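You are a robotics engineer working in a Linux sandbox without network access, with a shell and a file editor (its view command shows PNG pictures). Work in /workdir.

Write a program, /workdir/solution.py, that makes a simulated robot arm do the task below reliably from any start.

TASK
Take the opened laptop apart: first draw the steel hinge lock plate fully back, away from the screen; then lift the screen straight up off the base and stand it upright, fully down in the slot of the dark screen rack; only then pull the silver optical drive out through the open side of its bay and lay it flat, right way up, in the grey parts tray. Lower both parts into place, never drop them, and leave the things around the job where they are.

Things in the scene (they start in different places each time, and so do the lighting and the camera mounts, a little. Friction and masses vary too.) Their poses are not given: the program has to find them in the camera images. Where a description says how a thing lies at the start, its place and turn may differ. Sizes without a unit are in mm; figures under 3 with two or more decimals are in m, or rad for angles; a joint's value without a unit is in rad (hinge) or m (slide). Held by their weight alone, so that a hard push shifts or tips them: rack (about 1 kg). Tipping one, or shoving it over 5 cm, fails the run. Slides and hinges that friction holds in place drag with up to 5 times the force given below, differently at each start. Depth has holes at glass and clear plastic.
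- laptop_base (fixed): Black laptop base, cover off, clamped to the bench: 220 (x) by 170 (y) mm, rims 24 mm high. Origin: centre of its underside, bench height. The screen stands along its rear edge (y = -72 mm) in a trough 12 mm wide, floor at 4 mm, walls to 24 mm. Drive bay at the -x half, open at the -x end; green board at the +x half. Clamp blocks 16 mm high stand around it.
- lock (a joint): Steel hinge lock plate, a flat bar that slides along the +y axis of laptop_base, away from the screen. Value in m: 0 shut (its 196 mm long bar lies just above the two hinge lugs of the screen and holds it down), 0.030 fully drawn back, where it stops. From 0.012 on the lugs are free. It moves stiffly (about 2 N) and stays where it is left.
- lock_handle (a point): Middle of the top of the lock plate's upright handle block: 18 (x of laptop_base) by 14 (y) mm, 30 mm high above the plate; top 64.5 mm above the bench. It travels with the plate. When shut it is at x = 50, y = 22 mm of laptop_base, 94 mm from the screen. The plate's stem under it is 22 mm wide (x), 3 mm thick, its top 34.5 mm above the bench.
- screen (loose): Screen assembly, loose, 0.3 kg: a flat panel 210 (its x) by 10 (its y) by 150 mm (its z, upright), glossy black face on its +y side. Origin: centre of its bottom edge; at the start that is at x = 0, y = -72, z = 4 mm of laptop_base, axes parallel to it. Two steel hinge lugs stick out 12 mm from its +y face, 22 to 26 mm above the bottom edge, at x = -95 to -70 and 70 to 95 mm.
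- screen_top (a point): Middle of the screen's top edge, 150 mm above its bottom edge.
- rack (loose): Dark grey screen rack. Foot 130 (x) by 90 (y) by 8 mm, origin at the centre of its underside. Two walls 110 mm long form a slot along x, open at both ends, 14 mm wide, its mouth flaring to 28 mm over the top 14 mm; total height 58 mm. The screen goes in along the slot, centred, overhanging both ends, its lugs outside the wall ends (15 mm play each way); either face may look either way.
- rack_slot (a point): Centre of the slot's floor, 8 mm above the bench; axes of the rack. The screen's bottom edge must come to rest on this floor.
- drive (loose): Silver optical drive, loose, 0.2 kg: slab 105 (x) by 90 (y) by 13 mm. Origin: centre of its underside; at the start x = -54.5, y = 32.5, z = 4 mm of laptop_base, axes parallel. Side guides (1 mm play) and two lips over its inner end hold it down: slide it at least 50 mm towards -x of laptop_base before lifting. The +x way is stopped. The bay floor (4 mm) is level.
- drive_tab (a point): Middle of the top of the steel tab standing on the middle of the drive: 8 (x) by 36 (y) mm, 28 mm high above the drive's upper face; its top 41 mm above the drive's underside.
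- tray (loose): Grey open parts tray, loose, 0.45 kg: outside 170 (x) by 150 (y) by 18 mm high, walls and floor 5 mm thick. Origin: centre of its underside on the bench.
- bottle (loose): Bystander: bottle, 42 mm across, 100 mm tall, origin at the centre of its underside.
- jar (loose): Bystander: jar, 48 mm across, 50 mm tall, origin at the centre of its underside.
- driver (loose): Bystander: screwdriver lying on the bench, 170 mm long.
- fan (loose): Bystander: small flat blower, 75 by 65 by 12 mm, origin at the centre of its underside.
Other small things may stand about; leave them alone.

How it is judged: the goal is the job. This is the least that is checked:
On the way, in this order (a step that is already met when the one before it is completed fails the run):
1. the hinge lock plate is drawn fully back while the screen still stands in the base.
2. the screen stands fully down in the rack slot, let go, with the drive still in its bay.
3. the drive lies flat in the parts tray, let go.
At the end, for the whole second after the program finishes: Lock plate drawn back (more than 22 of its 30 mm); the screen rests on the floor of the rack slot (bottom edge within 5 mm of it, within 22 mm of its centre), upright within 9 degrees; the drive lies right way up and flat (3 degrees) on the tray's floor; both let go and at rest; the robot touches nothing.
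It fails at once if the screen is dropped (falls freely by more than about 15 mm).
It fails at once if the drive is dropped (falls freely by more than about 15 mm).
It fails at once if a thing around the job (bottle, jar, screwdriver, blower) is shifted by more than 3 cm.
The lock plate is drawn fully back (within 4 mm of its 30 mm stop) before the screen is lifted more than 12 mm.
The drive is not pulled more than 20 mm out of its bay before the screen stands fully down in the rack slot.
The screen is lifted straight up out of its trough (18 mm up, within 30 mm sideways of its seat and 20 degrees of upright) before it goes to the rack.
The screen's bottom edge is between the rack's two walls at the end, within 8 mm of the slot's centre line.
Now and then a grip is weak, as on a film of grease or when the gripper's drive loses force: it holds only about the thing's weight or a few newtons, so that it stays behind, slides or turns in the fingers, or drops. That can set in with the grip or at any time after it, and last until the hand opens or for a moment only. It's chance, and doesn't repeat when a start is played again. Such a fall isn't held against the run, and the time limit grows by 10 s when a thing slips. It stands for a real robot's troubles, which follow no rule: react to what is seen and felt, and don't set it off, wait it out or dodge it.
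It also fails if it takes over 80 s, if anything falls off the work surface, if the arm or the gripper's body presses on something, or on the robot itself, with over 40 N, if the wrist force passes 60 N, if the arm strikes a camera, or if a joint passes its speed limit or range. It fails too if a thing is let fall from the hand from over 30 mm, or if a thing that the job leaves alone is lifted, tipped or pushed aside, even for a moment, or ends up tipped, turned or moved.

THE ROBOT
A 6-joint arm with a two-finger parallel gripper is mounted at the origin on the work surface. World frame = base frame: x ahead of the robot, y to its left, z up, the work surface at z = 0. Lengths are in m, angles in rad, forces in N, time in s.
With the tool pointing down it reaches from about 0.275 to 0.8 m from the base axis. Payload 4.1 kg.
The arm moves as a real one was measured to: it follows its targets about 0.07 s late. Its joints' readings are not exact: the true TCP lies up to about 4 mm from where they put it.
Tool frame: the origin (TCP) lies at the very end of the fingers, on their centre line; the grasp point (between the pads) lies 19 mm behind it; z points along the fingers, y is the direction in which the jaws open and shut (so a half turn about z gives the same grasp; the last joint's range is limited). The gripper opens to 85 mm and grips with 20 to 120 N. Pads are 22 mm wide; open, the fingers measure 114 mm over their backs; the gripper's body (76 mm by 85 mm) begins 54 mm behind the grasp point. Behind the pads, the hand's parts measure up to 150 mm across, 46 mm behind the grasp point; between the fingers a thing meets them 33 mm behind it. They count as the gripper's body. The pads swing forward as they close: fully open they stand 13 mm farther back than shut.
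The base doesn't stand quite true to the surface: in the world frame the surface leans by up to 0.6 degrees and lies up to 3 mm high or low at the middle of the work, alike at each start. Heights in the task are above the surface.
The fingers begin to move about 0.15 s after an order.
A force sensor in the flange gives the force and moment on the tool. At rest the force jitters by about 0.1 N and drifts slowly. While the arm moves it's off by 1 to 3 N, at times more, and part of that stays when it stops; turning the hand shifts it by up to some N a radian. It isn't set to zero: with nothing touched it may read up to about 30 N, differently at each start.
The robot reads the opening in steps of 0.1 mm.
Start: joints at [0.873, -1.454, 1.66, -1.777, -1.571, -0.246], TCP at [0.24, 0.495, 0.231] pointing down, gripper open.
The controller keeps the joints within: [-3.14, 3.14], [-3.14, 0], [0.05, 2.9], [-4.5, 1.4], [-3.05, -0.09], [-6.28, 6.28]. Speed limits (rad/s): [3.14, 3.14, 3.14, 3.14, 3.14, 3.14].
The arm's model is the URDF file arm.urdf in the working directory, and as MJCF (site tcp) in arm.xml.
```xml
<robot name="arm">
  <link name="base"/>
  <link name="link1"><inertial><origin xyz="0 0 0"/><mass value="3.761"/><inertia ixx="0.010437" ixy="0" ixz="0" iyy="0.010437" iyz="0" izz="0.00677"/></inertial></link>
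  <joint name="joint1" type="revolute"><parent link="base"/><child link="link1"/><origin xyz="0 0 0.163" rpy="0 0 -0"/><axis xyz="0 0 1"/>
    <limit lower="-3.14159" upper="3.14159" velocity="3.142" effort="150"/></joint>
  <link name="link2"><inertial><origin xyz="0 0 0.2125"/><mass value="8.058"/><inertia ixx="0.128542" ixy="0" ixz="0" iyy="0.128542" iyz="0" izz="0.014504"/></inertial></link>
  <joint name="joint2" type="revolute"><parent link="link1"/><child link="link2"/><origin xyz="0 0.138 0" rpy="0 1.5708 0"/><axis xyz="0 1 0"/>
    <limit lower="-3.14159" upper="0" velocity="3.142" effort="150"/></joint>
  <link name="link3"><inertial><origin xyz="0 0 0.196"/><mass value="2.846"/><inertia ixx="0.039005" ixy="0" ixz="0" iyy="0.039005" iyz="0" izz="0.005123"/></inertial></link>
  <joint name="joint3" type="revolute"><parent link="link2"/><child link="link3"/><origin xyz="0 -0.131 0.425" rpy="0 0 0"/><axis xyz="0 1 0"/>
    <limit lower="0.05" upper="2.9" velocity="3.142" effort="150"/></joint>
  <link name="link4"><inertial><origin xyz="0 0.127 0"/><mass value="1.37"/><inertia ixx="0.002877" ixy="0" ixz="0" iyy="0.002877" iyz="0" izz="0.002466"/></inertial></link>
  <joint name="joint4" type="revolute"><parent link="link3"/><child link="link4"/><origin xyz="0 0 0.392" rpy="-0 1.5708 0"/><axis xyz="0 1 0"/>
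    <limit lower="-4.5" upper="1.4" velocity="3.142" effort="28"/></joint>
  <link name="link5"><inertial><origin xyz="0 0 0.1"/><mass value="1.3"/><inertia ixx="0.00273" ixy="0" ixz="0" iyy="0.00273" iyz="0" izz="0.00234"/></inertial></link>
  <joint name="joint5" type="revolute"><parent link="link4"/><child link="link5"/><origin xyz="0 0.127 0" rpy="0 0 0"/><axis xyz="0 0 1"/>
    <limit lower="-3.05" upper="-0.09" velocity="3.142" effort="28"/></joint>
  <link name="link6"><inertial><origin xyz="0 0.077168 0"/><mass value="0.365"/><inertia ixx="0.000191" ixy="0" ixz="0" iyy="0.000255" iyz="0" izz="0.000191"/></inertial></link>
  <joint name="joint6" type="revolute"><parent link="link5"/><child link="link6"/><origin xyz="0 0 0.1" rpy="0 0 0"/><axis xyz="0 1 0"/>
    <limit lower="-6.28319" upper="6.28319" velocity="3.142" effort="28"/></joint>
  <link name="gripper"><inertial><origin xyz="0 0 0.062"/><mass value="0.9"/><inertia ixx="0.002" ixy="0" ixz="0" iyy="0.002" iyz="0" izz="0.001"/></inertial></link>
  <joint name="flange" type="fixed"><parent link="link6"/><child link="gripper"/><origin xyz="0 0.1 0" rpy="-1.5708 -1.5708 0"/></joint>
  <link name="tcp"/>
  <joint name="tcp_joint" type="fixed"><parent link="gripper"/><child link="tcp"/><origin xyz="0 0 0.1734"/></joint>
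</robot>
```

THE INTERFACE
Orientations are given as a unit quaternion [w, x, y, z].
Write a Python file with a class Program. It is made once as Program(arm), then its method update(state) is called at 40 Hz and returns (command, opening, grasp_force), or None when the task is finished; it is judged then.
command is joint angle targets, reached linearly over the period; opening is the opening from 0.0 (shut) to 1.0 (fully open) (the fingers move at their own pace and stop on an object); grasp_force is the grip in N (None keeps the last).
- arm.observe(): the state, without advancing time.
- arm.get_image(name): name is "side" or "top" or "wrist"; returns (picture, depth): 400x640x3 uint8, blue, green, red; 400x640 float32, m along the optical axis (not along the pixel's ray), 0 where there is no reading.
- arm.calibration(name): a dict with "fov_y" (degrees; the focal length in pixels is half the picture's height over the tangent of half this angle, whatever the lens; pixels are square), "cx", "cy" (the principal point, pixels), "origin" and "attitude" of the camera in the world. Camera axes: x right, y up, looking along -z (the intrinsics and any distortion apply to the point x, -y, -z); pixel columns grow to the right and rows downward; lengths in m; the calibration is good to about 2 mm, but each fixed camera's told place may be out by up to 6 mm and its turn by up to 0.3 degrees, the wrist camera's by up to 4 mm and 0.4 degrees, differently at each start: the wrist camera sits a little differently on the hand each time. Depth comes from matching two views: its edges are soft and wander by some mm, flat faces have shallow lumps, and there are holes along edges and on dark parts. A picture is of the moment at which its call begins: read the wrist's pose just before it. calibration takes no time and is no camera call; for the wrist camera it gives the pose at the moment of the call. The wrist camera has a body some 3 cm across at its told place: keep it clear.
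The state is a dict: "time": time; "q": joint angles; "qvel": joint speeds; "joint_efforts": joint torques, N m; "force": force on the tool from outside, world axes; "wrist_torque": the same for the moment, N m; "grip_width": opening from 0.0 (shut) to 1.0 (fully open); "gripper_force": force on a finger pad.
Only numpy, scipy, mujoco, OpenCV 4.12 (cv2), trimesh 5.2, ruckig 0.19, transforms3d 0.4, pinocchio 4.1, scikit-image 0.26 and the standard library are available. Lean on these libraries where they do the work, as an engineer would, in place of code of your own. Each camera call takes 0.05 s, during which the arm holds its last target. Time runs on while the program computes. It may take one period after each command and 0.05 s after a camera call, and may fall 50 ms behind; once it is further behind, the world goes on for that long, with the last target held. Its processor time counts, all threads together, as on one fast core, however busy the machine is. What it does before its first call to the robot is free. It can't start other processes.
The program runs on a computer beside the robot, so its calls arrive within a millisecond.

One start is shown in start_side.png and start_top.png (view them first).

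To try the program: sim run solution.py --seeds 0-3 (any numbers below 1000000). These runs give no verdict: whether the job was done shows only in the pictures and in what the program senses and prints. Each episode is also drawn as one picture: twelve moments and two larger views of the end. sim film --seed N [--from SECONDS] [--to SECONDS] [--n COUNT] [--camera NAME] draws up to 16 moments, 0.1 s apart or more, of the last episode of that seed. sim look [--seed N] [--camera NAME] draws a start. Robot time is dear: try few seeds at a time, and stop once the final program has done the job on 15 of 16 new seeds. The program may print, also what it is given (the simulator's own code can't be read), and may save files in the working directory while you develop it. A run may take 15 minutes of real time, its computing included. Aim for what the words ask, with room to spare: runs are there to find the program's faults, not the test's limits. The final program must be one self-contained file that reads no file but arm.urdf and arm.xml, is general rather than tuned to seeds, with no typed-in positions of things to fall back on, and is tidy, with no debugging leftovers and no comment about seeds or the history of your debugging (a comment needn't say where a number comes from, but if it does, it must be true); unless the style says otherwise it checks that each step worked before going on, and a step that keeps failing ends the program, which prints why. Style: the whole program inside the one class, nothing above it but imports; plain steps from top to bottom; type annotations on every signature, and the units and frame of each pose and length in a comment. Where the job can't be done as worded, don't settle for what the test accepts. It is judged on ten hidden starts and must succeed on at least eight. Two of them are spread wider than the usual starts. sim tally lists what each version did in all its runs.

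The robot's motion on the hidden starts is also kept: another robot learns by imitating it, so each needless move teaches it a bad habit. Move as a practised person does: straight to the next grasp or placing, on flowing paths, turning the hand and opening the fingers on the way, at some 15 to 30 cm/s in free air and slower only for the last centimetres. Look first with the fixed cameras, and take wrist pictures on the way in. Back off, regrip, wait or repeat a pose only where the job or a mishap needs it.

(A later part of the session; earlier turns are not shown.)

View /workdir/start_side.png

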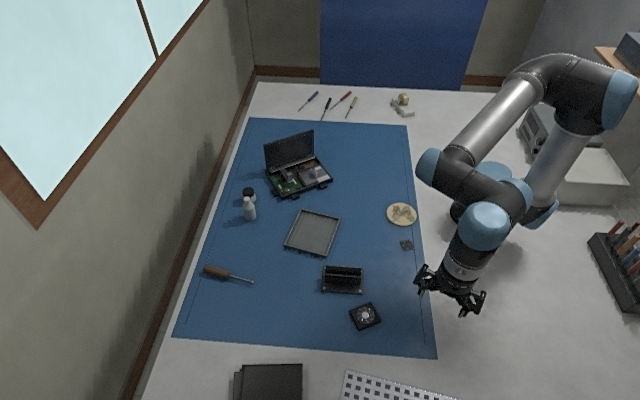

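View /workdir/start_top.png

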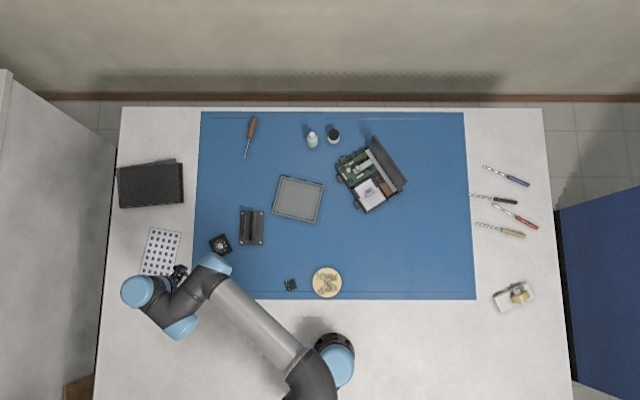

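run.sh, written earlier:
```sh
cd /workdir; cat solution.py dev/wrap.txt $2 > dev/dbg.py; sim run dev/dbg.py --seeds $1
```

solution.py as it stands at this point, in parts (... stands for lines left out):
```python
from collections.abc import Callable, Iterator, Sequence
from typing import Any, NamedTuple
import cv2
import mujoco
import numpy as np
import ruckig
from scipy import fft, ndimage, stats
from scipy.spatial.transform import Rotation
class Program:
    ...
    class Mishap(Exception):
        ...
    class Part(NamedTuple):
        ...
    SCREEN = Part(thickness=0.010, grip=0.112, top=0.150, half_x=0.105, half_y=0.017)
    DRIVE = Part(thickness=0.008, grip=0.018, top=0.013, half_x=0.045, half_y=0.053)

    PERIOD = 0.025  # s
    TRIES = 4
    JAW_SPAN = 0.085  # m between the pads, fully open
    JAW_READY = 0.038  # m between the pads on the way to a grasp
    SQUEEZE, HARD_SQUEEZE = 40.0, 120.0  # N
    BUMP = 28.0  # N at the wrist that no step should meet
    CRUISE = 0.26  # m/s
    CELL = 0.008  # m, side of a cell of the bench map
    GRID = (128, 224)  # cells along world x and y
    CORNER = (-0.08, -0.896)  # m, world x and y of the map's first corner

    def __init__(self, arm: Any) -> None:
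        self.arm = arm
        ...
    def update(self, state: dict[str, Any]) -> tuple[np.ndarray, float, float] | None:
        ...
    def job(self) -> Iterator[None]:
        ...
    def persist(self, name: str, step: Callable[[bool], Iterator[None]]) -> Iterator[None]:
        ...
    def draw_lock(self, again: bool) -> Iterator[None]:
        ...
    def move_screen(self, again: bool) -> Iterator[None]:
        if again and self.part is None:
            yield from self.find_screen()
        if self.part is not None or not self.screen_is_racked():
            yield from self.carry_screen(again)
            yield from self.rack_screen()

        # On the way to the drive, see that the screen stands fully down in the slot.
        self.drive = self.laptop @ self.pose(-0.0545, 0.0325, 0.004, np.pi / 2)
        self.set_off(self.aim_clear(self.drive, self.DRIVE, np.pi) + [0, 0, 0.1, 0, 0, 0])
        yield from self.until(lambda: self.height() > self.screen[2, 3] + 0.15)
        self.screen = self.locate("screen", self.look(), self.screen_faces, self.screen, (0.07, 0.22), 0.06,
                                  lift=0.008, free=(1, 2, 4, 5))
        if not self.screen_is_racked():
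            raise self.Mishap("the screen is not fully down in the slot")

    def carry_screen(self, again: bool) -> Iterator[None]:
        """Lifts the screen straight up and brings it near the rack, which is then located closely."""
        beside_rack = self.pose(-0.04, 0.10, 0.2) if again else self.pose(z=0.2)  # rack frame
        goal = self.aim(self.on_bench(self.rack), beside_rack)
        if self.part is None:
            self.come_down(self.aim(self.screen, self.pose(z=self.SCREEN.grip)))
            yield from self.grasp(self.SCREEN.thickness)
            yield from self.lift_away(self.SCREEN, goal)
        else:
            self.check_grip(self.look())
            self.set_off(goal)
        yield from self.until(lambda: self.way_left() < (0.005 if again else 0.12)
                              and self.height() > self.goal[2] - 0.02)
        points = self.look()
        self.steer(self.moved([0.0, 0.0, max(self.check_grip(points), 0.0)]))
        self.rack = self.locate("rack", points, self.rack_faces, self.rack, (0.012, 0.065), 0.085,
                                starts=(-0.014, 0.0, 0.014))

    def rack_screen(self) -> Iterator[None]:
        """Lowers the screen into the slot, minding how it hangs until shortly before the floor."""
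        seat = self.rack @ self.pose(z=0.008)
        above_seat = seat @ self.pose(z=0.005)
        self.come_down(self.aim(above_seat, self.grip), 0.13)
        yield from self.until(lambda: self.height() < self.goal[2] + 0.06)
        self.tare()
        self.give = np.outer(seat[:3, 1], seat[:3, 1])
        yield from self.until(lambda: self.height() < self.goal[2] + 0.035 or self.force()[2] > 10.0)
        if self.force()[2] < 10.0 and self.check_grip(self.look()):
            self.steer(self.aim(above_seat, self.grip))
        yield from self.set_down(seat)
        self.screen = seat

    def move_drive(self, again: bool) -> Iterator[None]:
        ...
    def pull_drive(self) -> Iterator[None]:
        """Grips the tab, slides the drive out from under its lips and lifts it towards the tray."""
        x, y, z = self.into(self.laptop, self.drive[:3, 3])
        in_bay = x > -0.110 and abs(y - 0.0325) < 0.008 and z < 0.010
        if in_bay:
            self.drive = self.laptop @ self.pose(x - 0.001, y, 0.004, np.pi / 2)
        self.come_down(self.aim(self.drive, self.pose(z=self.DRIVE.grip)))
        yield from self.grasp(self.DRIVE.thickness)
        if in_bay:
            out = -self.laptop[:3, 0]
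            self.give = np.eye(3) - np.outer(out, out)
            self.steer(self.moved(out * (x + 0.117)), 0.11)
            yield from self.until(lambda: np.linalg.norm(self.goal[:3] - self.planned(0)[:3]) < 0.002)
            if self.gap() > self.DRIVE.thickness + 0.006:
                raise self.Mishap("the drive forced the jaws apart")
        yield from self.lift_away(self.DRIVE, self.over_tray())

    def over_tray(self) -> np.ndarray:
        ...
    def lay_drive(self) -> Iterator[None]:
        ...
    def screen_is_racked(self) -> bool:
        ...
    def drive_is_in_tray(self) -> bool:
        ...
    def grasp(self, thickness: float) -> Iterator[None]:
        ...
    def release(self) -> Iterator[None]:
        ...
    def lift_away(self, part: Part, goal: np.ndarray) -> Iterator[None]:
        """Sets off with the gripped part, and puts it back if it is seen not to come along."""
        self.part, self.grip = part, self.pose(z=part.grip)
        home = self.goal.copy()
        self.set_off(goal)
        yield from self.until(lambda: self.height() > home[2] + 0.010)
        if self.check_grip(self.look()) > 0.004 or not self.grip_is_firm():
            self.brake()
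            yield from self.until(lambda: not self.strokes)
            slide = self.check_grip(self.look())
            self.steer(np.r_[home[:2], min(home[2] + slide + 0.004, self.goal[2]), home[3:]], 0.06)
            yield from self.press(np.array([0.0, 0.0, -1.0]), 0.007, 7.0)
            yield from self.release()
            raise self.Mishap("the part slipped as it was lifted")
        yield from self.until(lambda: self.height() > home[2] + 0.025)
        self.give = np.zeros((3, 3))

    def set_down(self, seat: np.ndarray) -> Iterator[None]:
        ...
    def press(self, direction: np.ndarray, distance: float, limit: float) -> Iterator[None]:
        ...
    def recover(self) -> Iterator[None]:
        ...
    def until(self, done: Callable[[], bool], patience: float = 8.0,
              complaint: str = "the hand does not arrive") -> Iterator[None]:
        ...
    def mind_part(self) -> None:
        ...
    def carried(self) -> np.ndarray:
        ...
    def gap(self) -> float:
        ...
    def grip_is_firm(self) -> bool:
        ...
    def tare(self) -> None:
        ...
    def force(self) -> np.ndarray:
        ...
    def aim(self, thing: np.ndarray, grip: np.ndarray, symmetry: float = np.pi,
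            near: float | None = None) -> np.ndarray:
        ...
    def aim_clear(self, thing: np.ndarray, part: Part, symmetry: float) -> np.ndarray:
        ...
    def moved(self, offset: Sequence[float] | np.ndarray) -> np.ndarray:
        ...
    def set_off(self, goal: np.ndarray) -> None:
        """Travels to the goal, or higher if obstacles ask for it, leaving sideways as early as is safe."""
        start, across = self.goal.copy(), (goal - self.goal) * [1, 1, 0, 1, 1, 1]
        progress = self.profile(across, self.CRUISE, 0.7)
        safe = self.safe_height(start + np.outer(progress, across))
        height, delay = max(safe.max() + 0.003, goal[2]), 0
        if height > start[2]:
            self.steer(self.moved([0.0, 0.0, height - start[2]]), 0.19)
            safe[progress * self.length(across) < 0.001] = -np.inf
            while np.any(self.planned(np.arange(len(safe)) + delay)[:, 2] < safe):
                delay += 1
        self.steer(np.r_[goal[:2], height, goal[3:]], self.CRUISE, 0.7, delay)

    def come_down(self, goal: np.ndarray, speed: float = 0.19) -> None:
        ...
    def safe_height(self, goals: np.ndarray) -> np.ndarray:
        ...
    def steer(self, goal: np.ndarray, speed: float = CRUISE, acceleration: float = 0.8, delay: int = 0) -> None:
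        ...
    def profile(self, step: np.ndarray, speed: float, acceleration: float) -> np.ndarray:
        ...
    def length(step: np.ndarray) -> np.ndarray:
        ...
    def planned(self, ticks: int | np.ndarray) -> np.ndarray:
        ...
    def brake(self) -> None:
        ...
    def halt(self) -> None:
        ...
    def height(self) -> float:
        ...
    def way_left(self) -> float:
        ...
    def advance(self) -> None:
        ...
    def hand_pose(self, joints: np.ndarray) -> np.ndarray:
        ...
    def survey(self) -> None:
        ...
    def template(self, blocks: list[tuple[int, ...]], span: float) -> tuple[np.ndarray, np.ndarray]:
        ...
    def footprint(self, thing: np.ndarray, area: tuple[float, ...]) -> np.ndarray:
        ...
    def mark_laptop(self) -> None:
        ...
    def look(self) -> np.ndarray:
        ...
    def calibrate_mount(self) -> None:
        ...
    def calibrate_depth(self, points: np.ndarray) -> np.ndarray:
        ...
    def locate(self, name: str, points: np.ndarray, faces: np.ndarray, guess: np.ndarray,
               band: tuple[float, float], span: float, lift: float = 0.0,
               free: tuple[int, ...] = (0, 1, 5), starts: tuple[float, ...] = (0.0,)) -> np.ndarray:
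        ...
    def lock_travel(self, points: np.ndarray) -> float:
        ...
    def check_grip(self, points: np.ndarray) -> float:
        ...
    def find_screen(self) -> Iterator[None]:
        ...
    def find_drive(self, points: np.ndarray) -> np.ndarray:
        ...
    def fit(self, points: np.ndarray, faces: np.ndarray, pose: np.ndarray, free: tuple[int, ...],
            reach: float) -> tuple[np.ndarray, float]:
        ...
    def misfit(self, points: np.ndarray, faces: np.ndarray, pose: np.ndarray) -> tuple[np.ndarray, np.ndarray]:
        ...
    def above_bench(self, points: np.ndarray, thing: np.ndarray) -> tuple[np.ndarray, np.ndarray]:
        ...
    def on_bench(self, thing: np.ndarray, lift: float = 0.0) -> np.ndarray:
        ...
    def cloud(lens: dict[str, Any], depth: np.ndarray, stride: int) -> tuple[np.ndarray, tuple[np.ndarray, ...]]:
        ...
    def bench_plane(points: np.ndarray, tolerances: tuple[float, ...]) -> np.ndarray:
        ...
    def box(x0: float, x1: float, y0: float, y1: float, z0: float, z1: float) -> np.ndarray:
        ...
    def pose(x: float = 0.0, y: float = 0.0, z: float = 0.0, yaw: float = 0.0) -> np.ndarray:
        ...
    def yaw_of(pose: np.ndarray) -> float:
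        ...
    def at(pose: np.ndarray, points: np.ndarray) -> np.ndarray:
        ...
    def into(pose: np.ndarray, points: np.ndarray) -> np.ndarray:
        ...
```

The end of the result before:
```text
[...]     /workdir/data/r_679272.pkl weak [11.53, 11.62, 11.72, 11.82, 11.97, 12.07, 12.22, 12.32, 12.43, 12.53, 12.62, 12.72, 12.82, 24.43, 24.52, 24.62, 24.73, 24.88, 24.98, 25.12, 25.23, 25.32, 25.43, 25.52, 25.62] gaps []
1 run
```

```bash
cd /workdir/dev; python pl.py 679272; ls -t ../pics | head -2; cp ../pics/$(ls -t ../pics | head -1) ../m2.png
```

View /workdir/m.png

View /workdir/m2.png

```text
film_23_14.png
film_22_13.png
```

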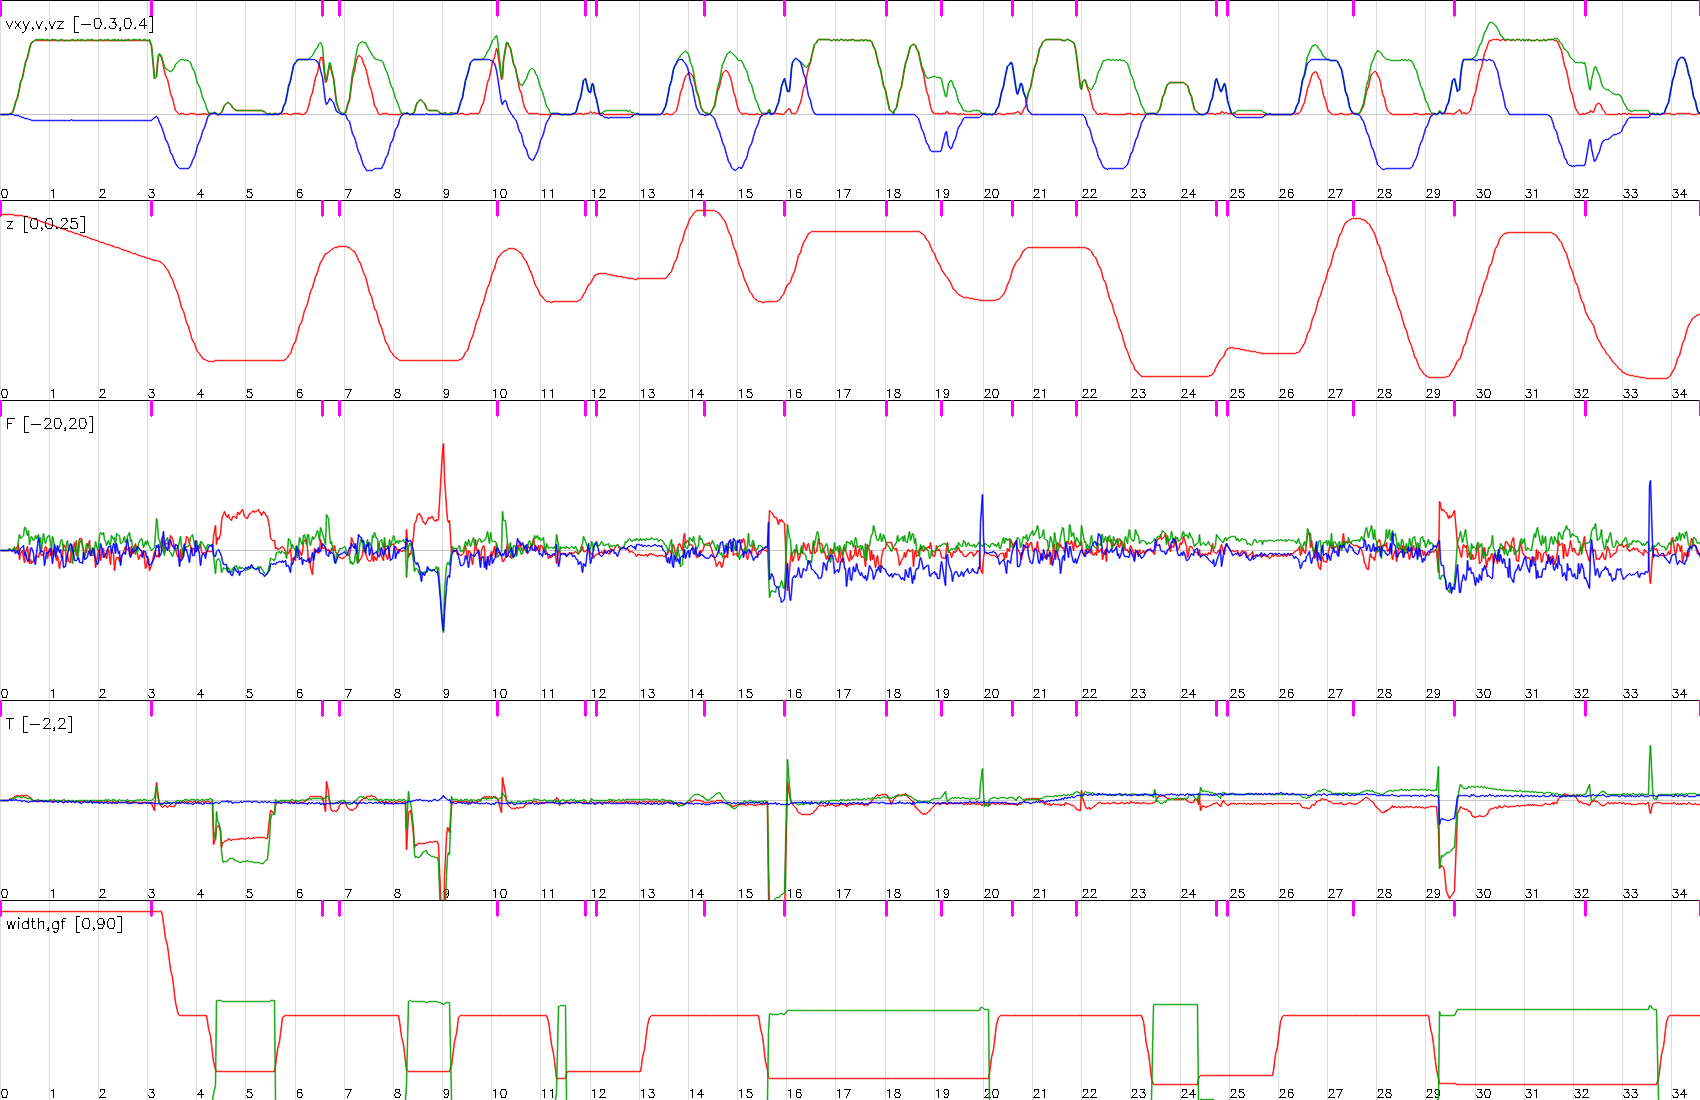

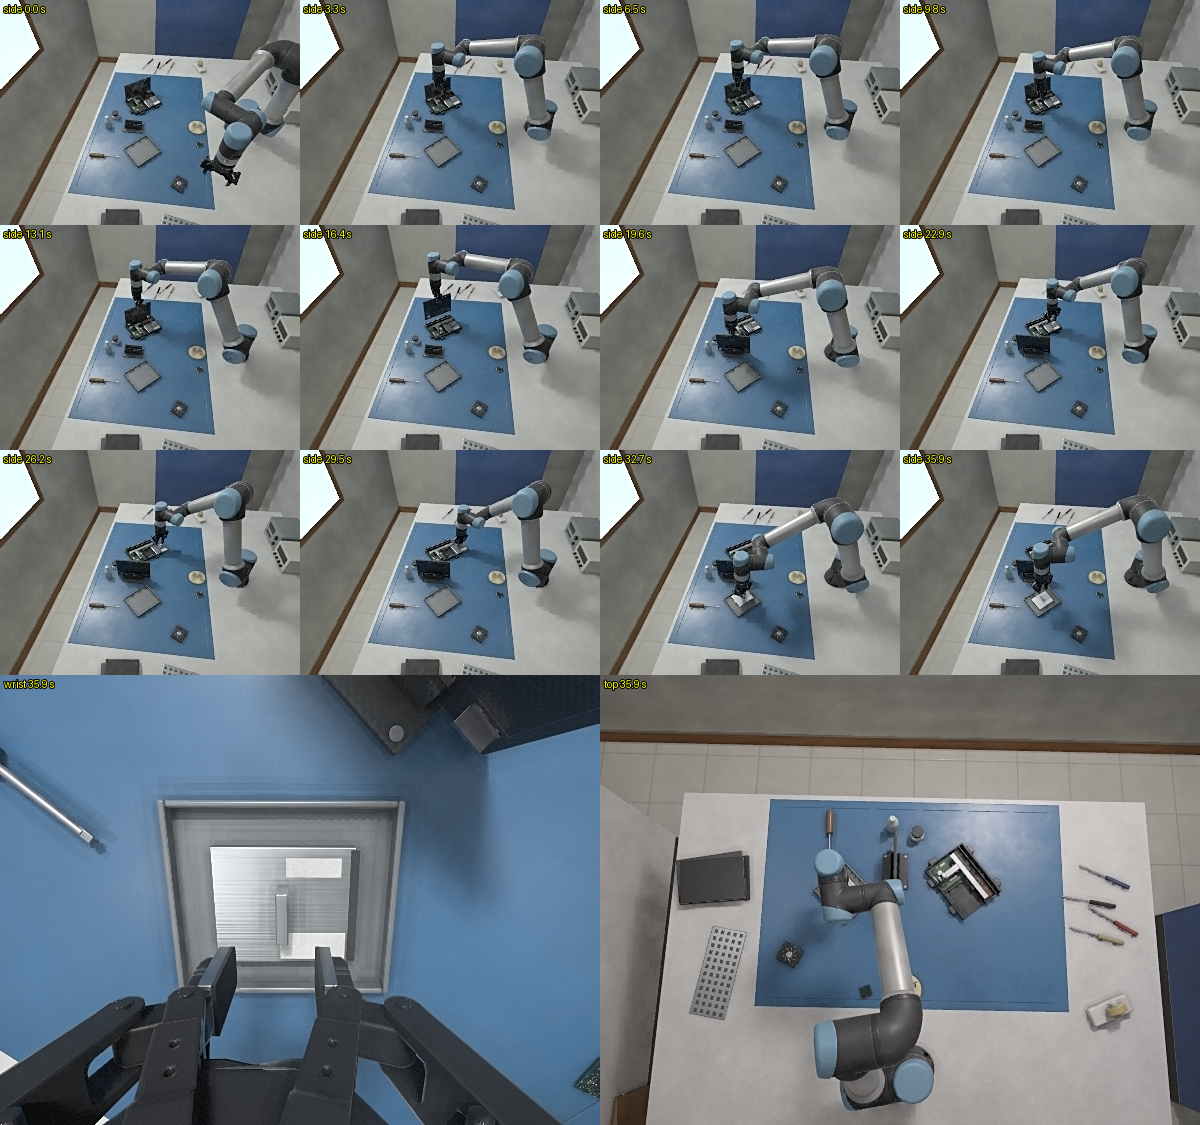

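```bash
cd /workdir; python - <<'E'
s=open('solution.py').read()
def rep(a,b):
    global s
    assert s.count(a)==1,(s.count(a),a); s=s.replace(a,b)
rep("self.carry_screen(again)","self.carry_screen()")
rep("def carry_screen(self, again: bool)","def carry_screen(self)")
rep("""        beside_rack = self.pose(-0.04, 0.10, 0.2) if again else self.pose(z=0.2)  # rack frame
        goal = self.aim(self.on_bench(self.rack), beside_rack)
""","""        # Right over the rack the screen hides it, so a try that starts there looks from beside it (rack frame).
        aside = np.linalg.norm(self.screen[:2, 3] - self.rack[:2, 3]) < 0.15
        goal = self.aim(self.on_bench(self.rack), self.pose(-0.04, 0.10, 0.2) if aside else self.pose(z=0.2))
""")
rep("(0.005 if again else 0.12)","(0.005 if aside else 0.12)")
rep("in_bay = x > -0.110 and","in_bay = -0.160 < x < -0.045 and")
rep("out * (x + 0.117)","out * max(x + 0.117, 0.0)")
rep("height - start[2]]), 0.19)","height - start[2]]), 0.19, 0.8 if self.part is None else 0.5)")
rep("home[2] + 0.010)","home[2] + 0.008)")
rep("self.look()) > 0.004 or","self.look()) > 0.003 or")
rep("CRUISE = 0.26","CRUISE = 0.25")
open('solution.py','w').write(s)
E
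cat > dev/f2.txt <<'E'
# crooked shallow hold of the screen, unnoticed at the lift; rack believed 14 mm off once; drive let go on the tray's rim once
_Q=Program
class Program(_Q):
    blind=0; racks=0; trays=0; crook=0
    def come_down(s,goal,speed=.19):
        if s.crook==0 and abs(goal[2]-s.screen[2,3]-.112)<.003 and s.part is None:
            s.crook=1; s.blind=1; goal=goal+[0,0,.012,0,.12,0]
        super().come_down(goal,speed)
    def check_grip(s,p):
        if s.blind: s.blind=0; return 0.
        return super().check_grip(p)
    def locate(s,name,*a,**k):
        r=super().locate(name,*a,**k)
        if name=='rack':
            s.racks+=1
            if s.racks==1: r=r@s.pose(y=.014)
        if name=='tray':
            s.trays+=1
            if s.trays==1: s.true_tray=r; r=r@s.pose(x=.055,z=.015)
        return r
    def lay_drive(s):
        yield from super().lay_drive()
        if s.trays==1: s.tray=s.true_tray
E
bash dev/run.sh 15 dev/f2.txt | grep -v -E "printed|picture"; cd dev;  python pl.py $(ls -t ../data | head -1 | cut -c3- | cut -d. -f1); cp ../pics/$(ls -t ../pics | head -1) ../m2.png
```

View /workdir/m.png

View /workdir/m2.png

```text
seed 15: ran (31.07 s)
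  peaks (forces smoothed over 0.04 s; joint_speed as a share of its limit): {'wrist_N': 54.91, 'joint_speed': 0.53}
    Mishap in racking the screen: the hand bumped into something.
    Mishap in taking out the drive: the drive does not lie flat in the tray.
    Done: lock drawn, screen in the rack, drive in the tray.
    3.3 laptop [-0.8 -3.4  0. ] [-3.9  0.   0. ] | 3.3 laptop [-0.3 -0.9  0. ] [0.1 0.  0. ] | 3.3 travel 1.0 | 5.6 halt left [-0.3  4.3 -0.3] F [  4.7 -18.   -6.5] | 6.7 travel 30.4 | 6.7 screen [0.  0.8 0. ] [-0.2  0.   0. ] | 9.3 SLIDE [  0.    0.  123.4] [0.  6.7 0. ] | 9.3 rack [-5.2 -0.2  0. ] [-3.2  0.   0. ] | 10.3 RECOVER | 10.3 halt left [ -0.4   0.1 -43.9] F [-6.5 -0.7 63.4] | 10.6 SLIDE [  0.    0.  123.6] [0.  6.5 0. ] | 11.8 SLIDE [  0.    0.  123.3] [0.  6.3 0. ] | 11.8 rack [  0.4 -15.5  -0. ] [-0.3  0.   0. ] | 13.1 SLIDE [  0.    0.  123.6] [0.  6.6 0. ] | 13.8 halt left [ 0.  -0.  -6.2] F [-1.3 -0.4  6.2] | 14.4 screen [-0.   1.9  0.2] [0.1 0.  0. ] | 15.8 drive [-53.3  31.7   3.2] [88.3  0.2 -0.1] span 105 | 21.5 tray [-3.6 -9.6  0. ] [-3.4  0.   0. ] | 22.6 halt left [-0.1 -0.1 -3.6] F [-0.1 -0.6  6. ] | 23.6 drive [58.5  1.3 14. ] [92.4  0.4 -9.8] span 104 | 23.6 RECOVER | 24.9 drive [58.  -0.2 13.3] [90.8  0.1 -9.9] span 105 | 27.5 tray [-1.5  2.3 -0. ] [-0.4  0.  -0. ] | 28.7 halt left [ 0.1 -0.  -3.9] F [-3.1 -1.1  9.4] | 29.7 drive [-0.6  1.6  4.5] [89.3 -0.1  0.1] span 106
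    /workdir/data/r_442174.pkl weak [] gaps []
1 run
```

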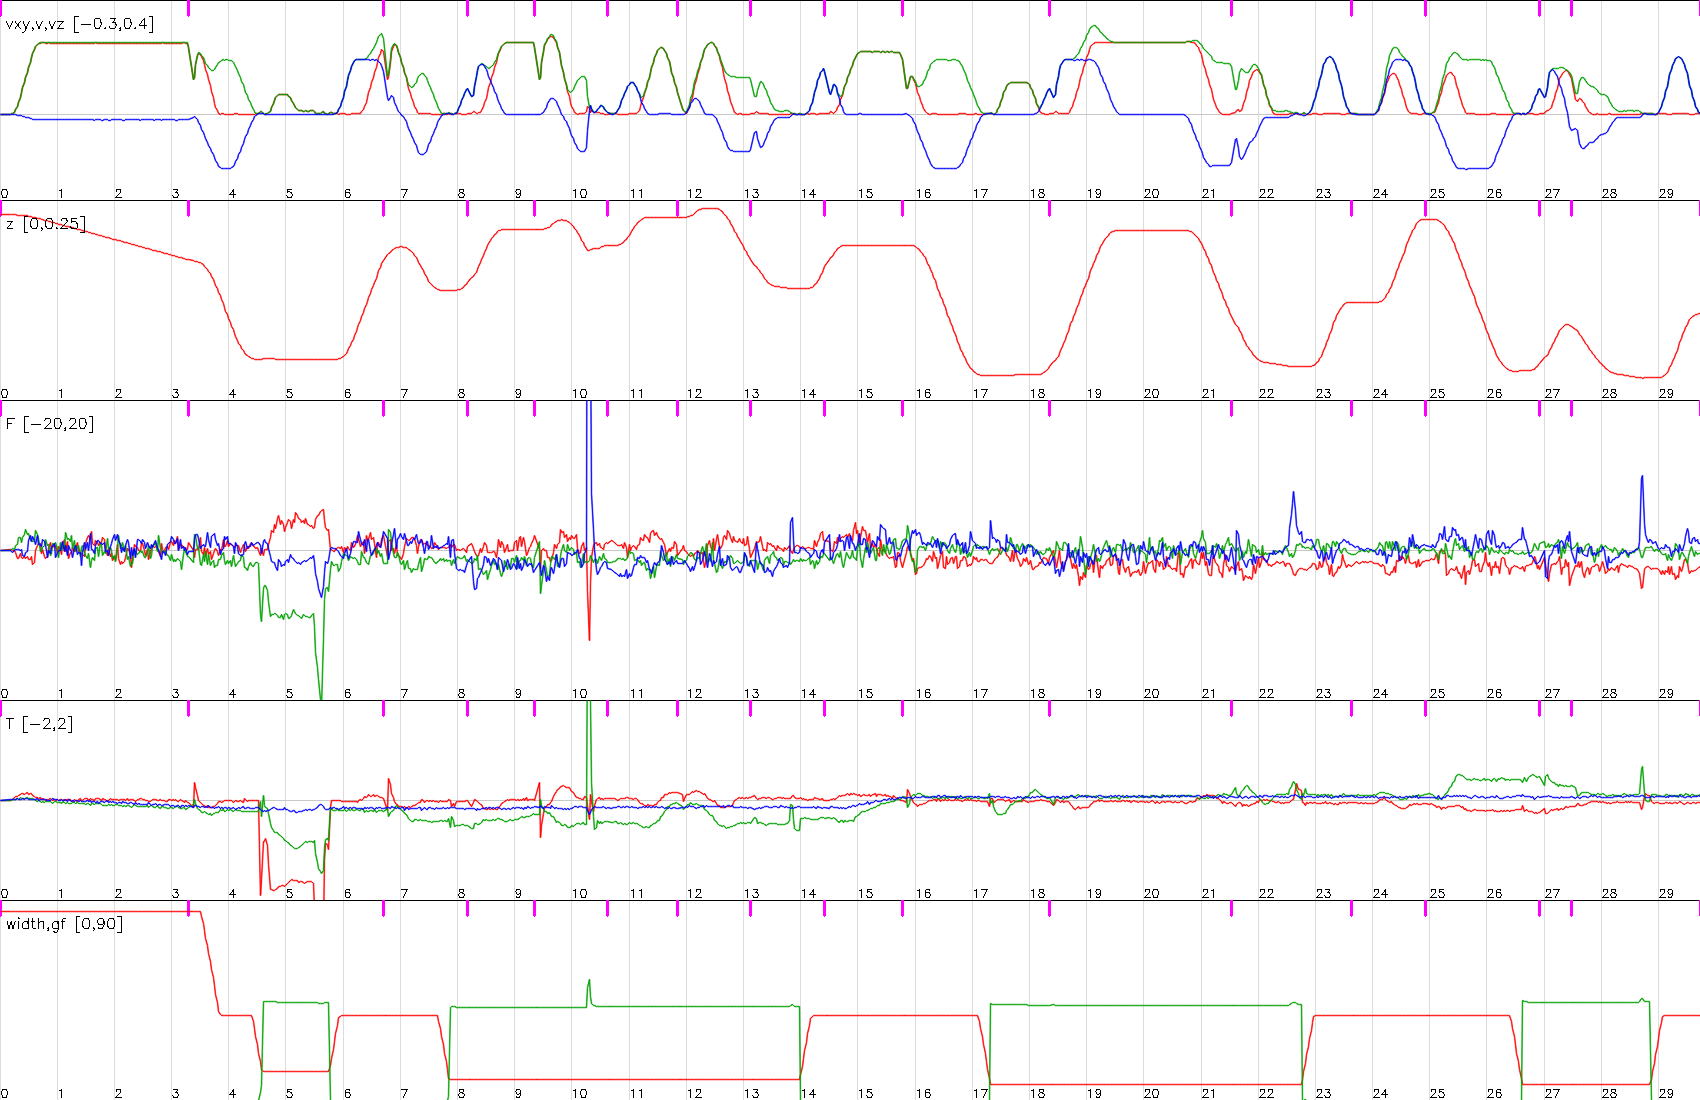

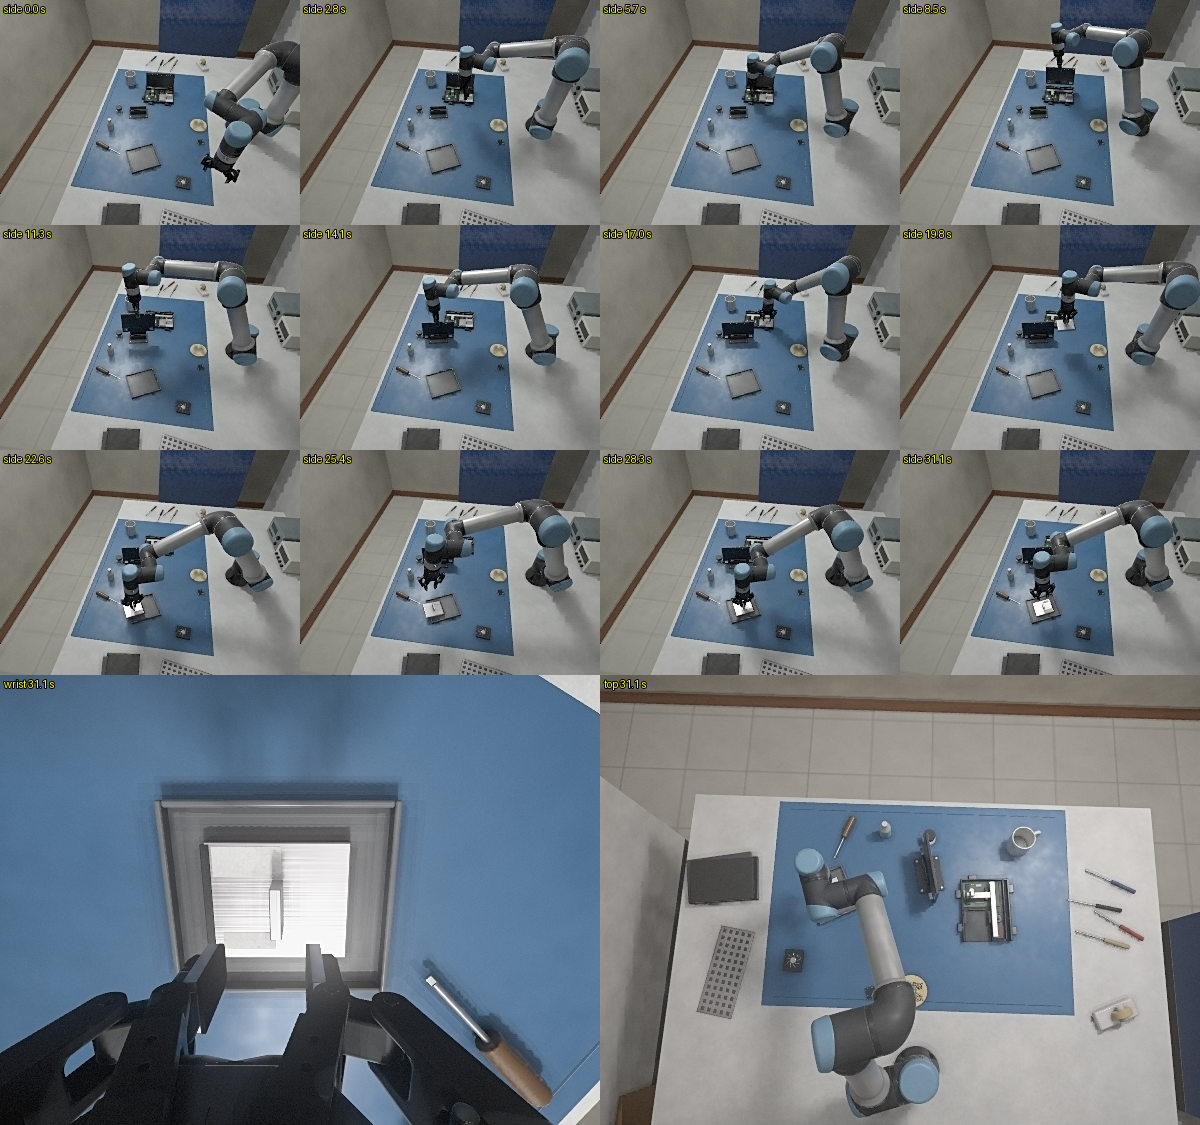

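```bash
cd /workdir; python - <<'E'
s=open('solution.py').read()
def rep(a,b):
    global s
    assert s.count(a)==1,(s.count(a),a); s=s.replace(a,b)
rep("self.come_down(self.aim(above_seat, self.grip), 0.13)","self.come_down(self.aim(above_seat, self.grip), 0.09)")
rep("""        self.steer(self.moved([0.0, 0.0, max(self.check_grip(points), 0.0)]))
""","""        lacking = goal[2] + self.check_grip(points) - self.goal[2]
        self.steer(self.moved([0.0, 0.0, max(lacking, 0.0)]))
""")
open('solution.py','w').write(s)
E
cat > dev/f3.txt <<'E'
# the jaws part briefly: once with the screen low in the rack's slot, once with the drive on its way
_Q=Program
class Program(_Q):
    t=None; did=()
    def meddle(s,r):
        now=s.state['time']
        if s.part is s.SCREEN and 's' not in s.did and np.linalg.norm(s.screen[:2,3]-s.rack[:2,3])<.02 and s.screen[2,3]-s.rack[2,3]<.033: s.did+=('s',); s.t=now
        if s.part is s.DRIVE and 'd' not in s.did and np.linalg.norm(s.drive[:2,3]-s.laptop[:2,3])>.17: s.did+=('d',); s.t=now
        return (r[0],.17,r[2]) if s.t and now<s.t+.25 else r
E
bash dev/run.sh 16 dev/f3.txt | grep -v -E "printed|picture"; cp pics/$(ls -t pics | head -1) m2.png
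```

View /workdir/m2.png

```text
seed 16: ran (26.87 s)
  peaks (forces smoothed over 0.04 s; joint_speed as a share of its limit): {'wrist_N': 17.19, 'joint_speed': 0.23}
    Mishap in taking out the drive: the part slipped out of the fingers.
    Done: lock drawn, screen in the rack, drive in the tray.
    3.1 laptop [1.2 1.2 0. ] [0.8 0.  0. ] | 3.1 laptop [-0.7 -0.6  0. ] [-0.1  0.   0. ] | 3.1 travel 0.4 | 5.4 halt left [-1.1  3.8 -0.3] F [  9.4 -14.2  -5.6] | 6.5 travel 29.5 | 6.5 screen [0.  0.4 0. ] [-0.1  0.   0. ] | 10.4 rack [-0.3  7.4 -0. ] [-0.7  0.   0. ] | 12.0 halt left [-0.1 -0.1 -8. ] F [-2.6 -0.8 21. ] | 12.7 screen [-0.   0.5  0.1] [-0.1  0.  -0. ] | 14.8 drive [-53.6  34.5   3.1] [88.2 -0.4  0.1] span 108 | 19.0 RECOVER | 20.4 drive [-84.9 207.8   8.3] [117.4  -2.3  -8.2] span 107 | 23.4 tray [ 7.6 -6.4  0. ] [-1.3  0.  -0. ] | 24.5 halt left [ 0.  -0.  -3.7] F [-3.8 -0.3 13.3] | 25.5 drive [-0.8  0.6  4.4] [-0.7 -0.1  0.3] span 106
    /workdir/data/r_462819.pkl weak [11.75, 11.85, 11.95, 18.68, 18.77, 18.88] gaps []
1 run
```

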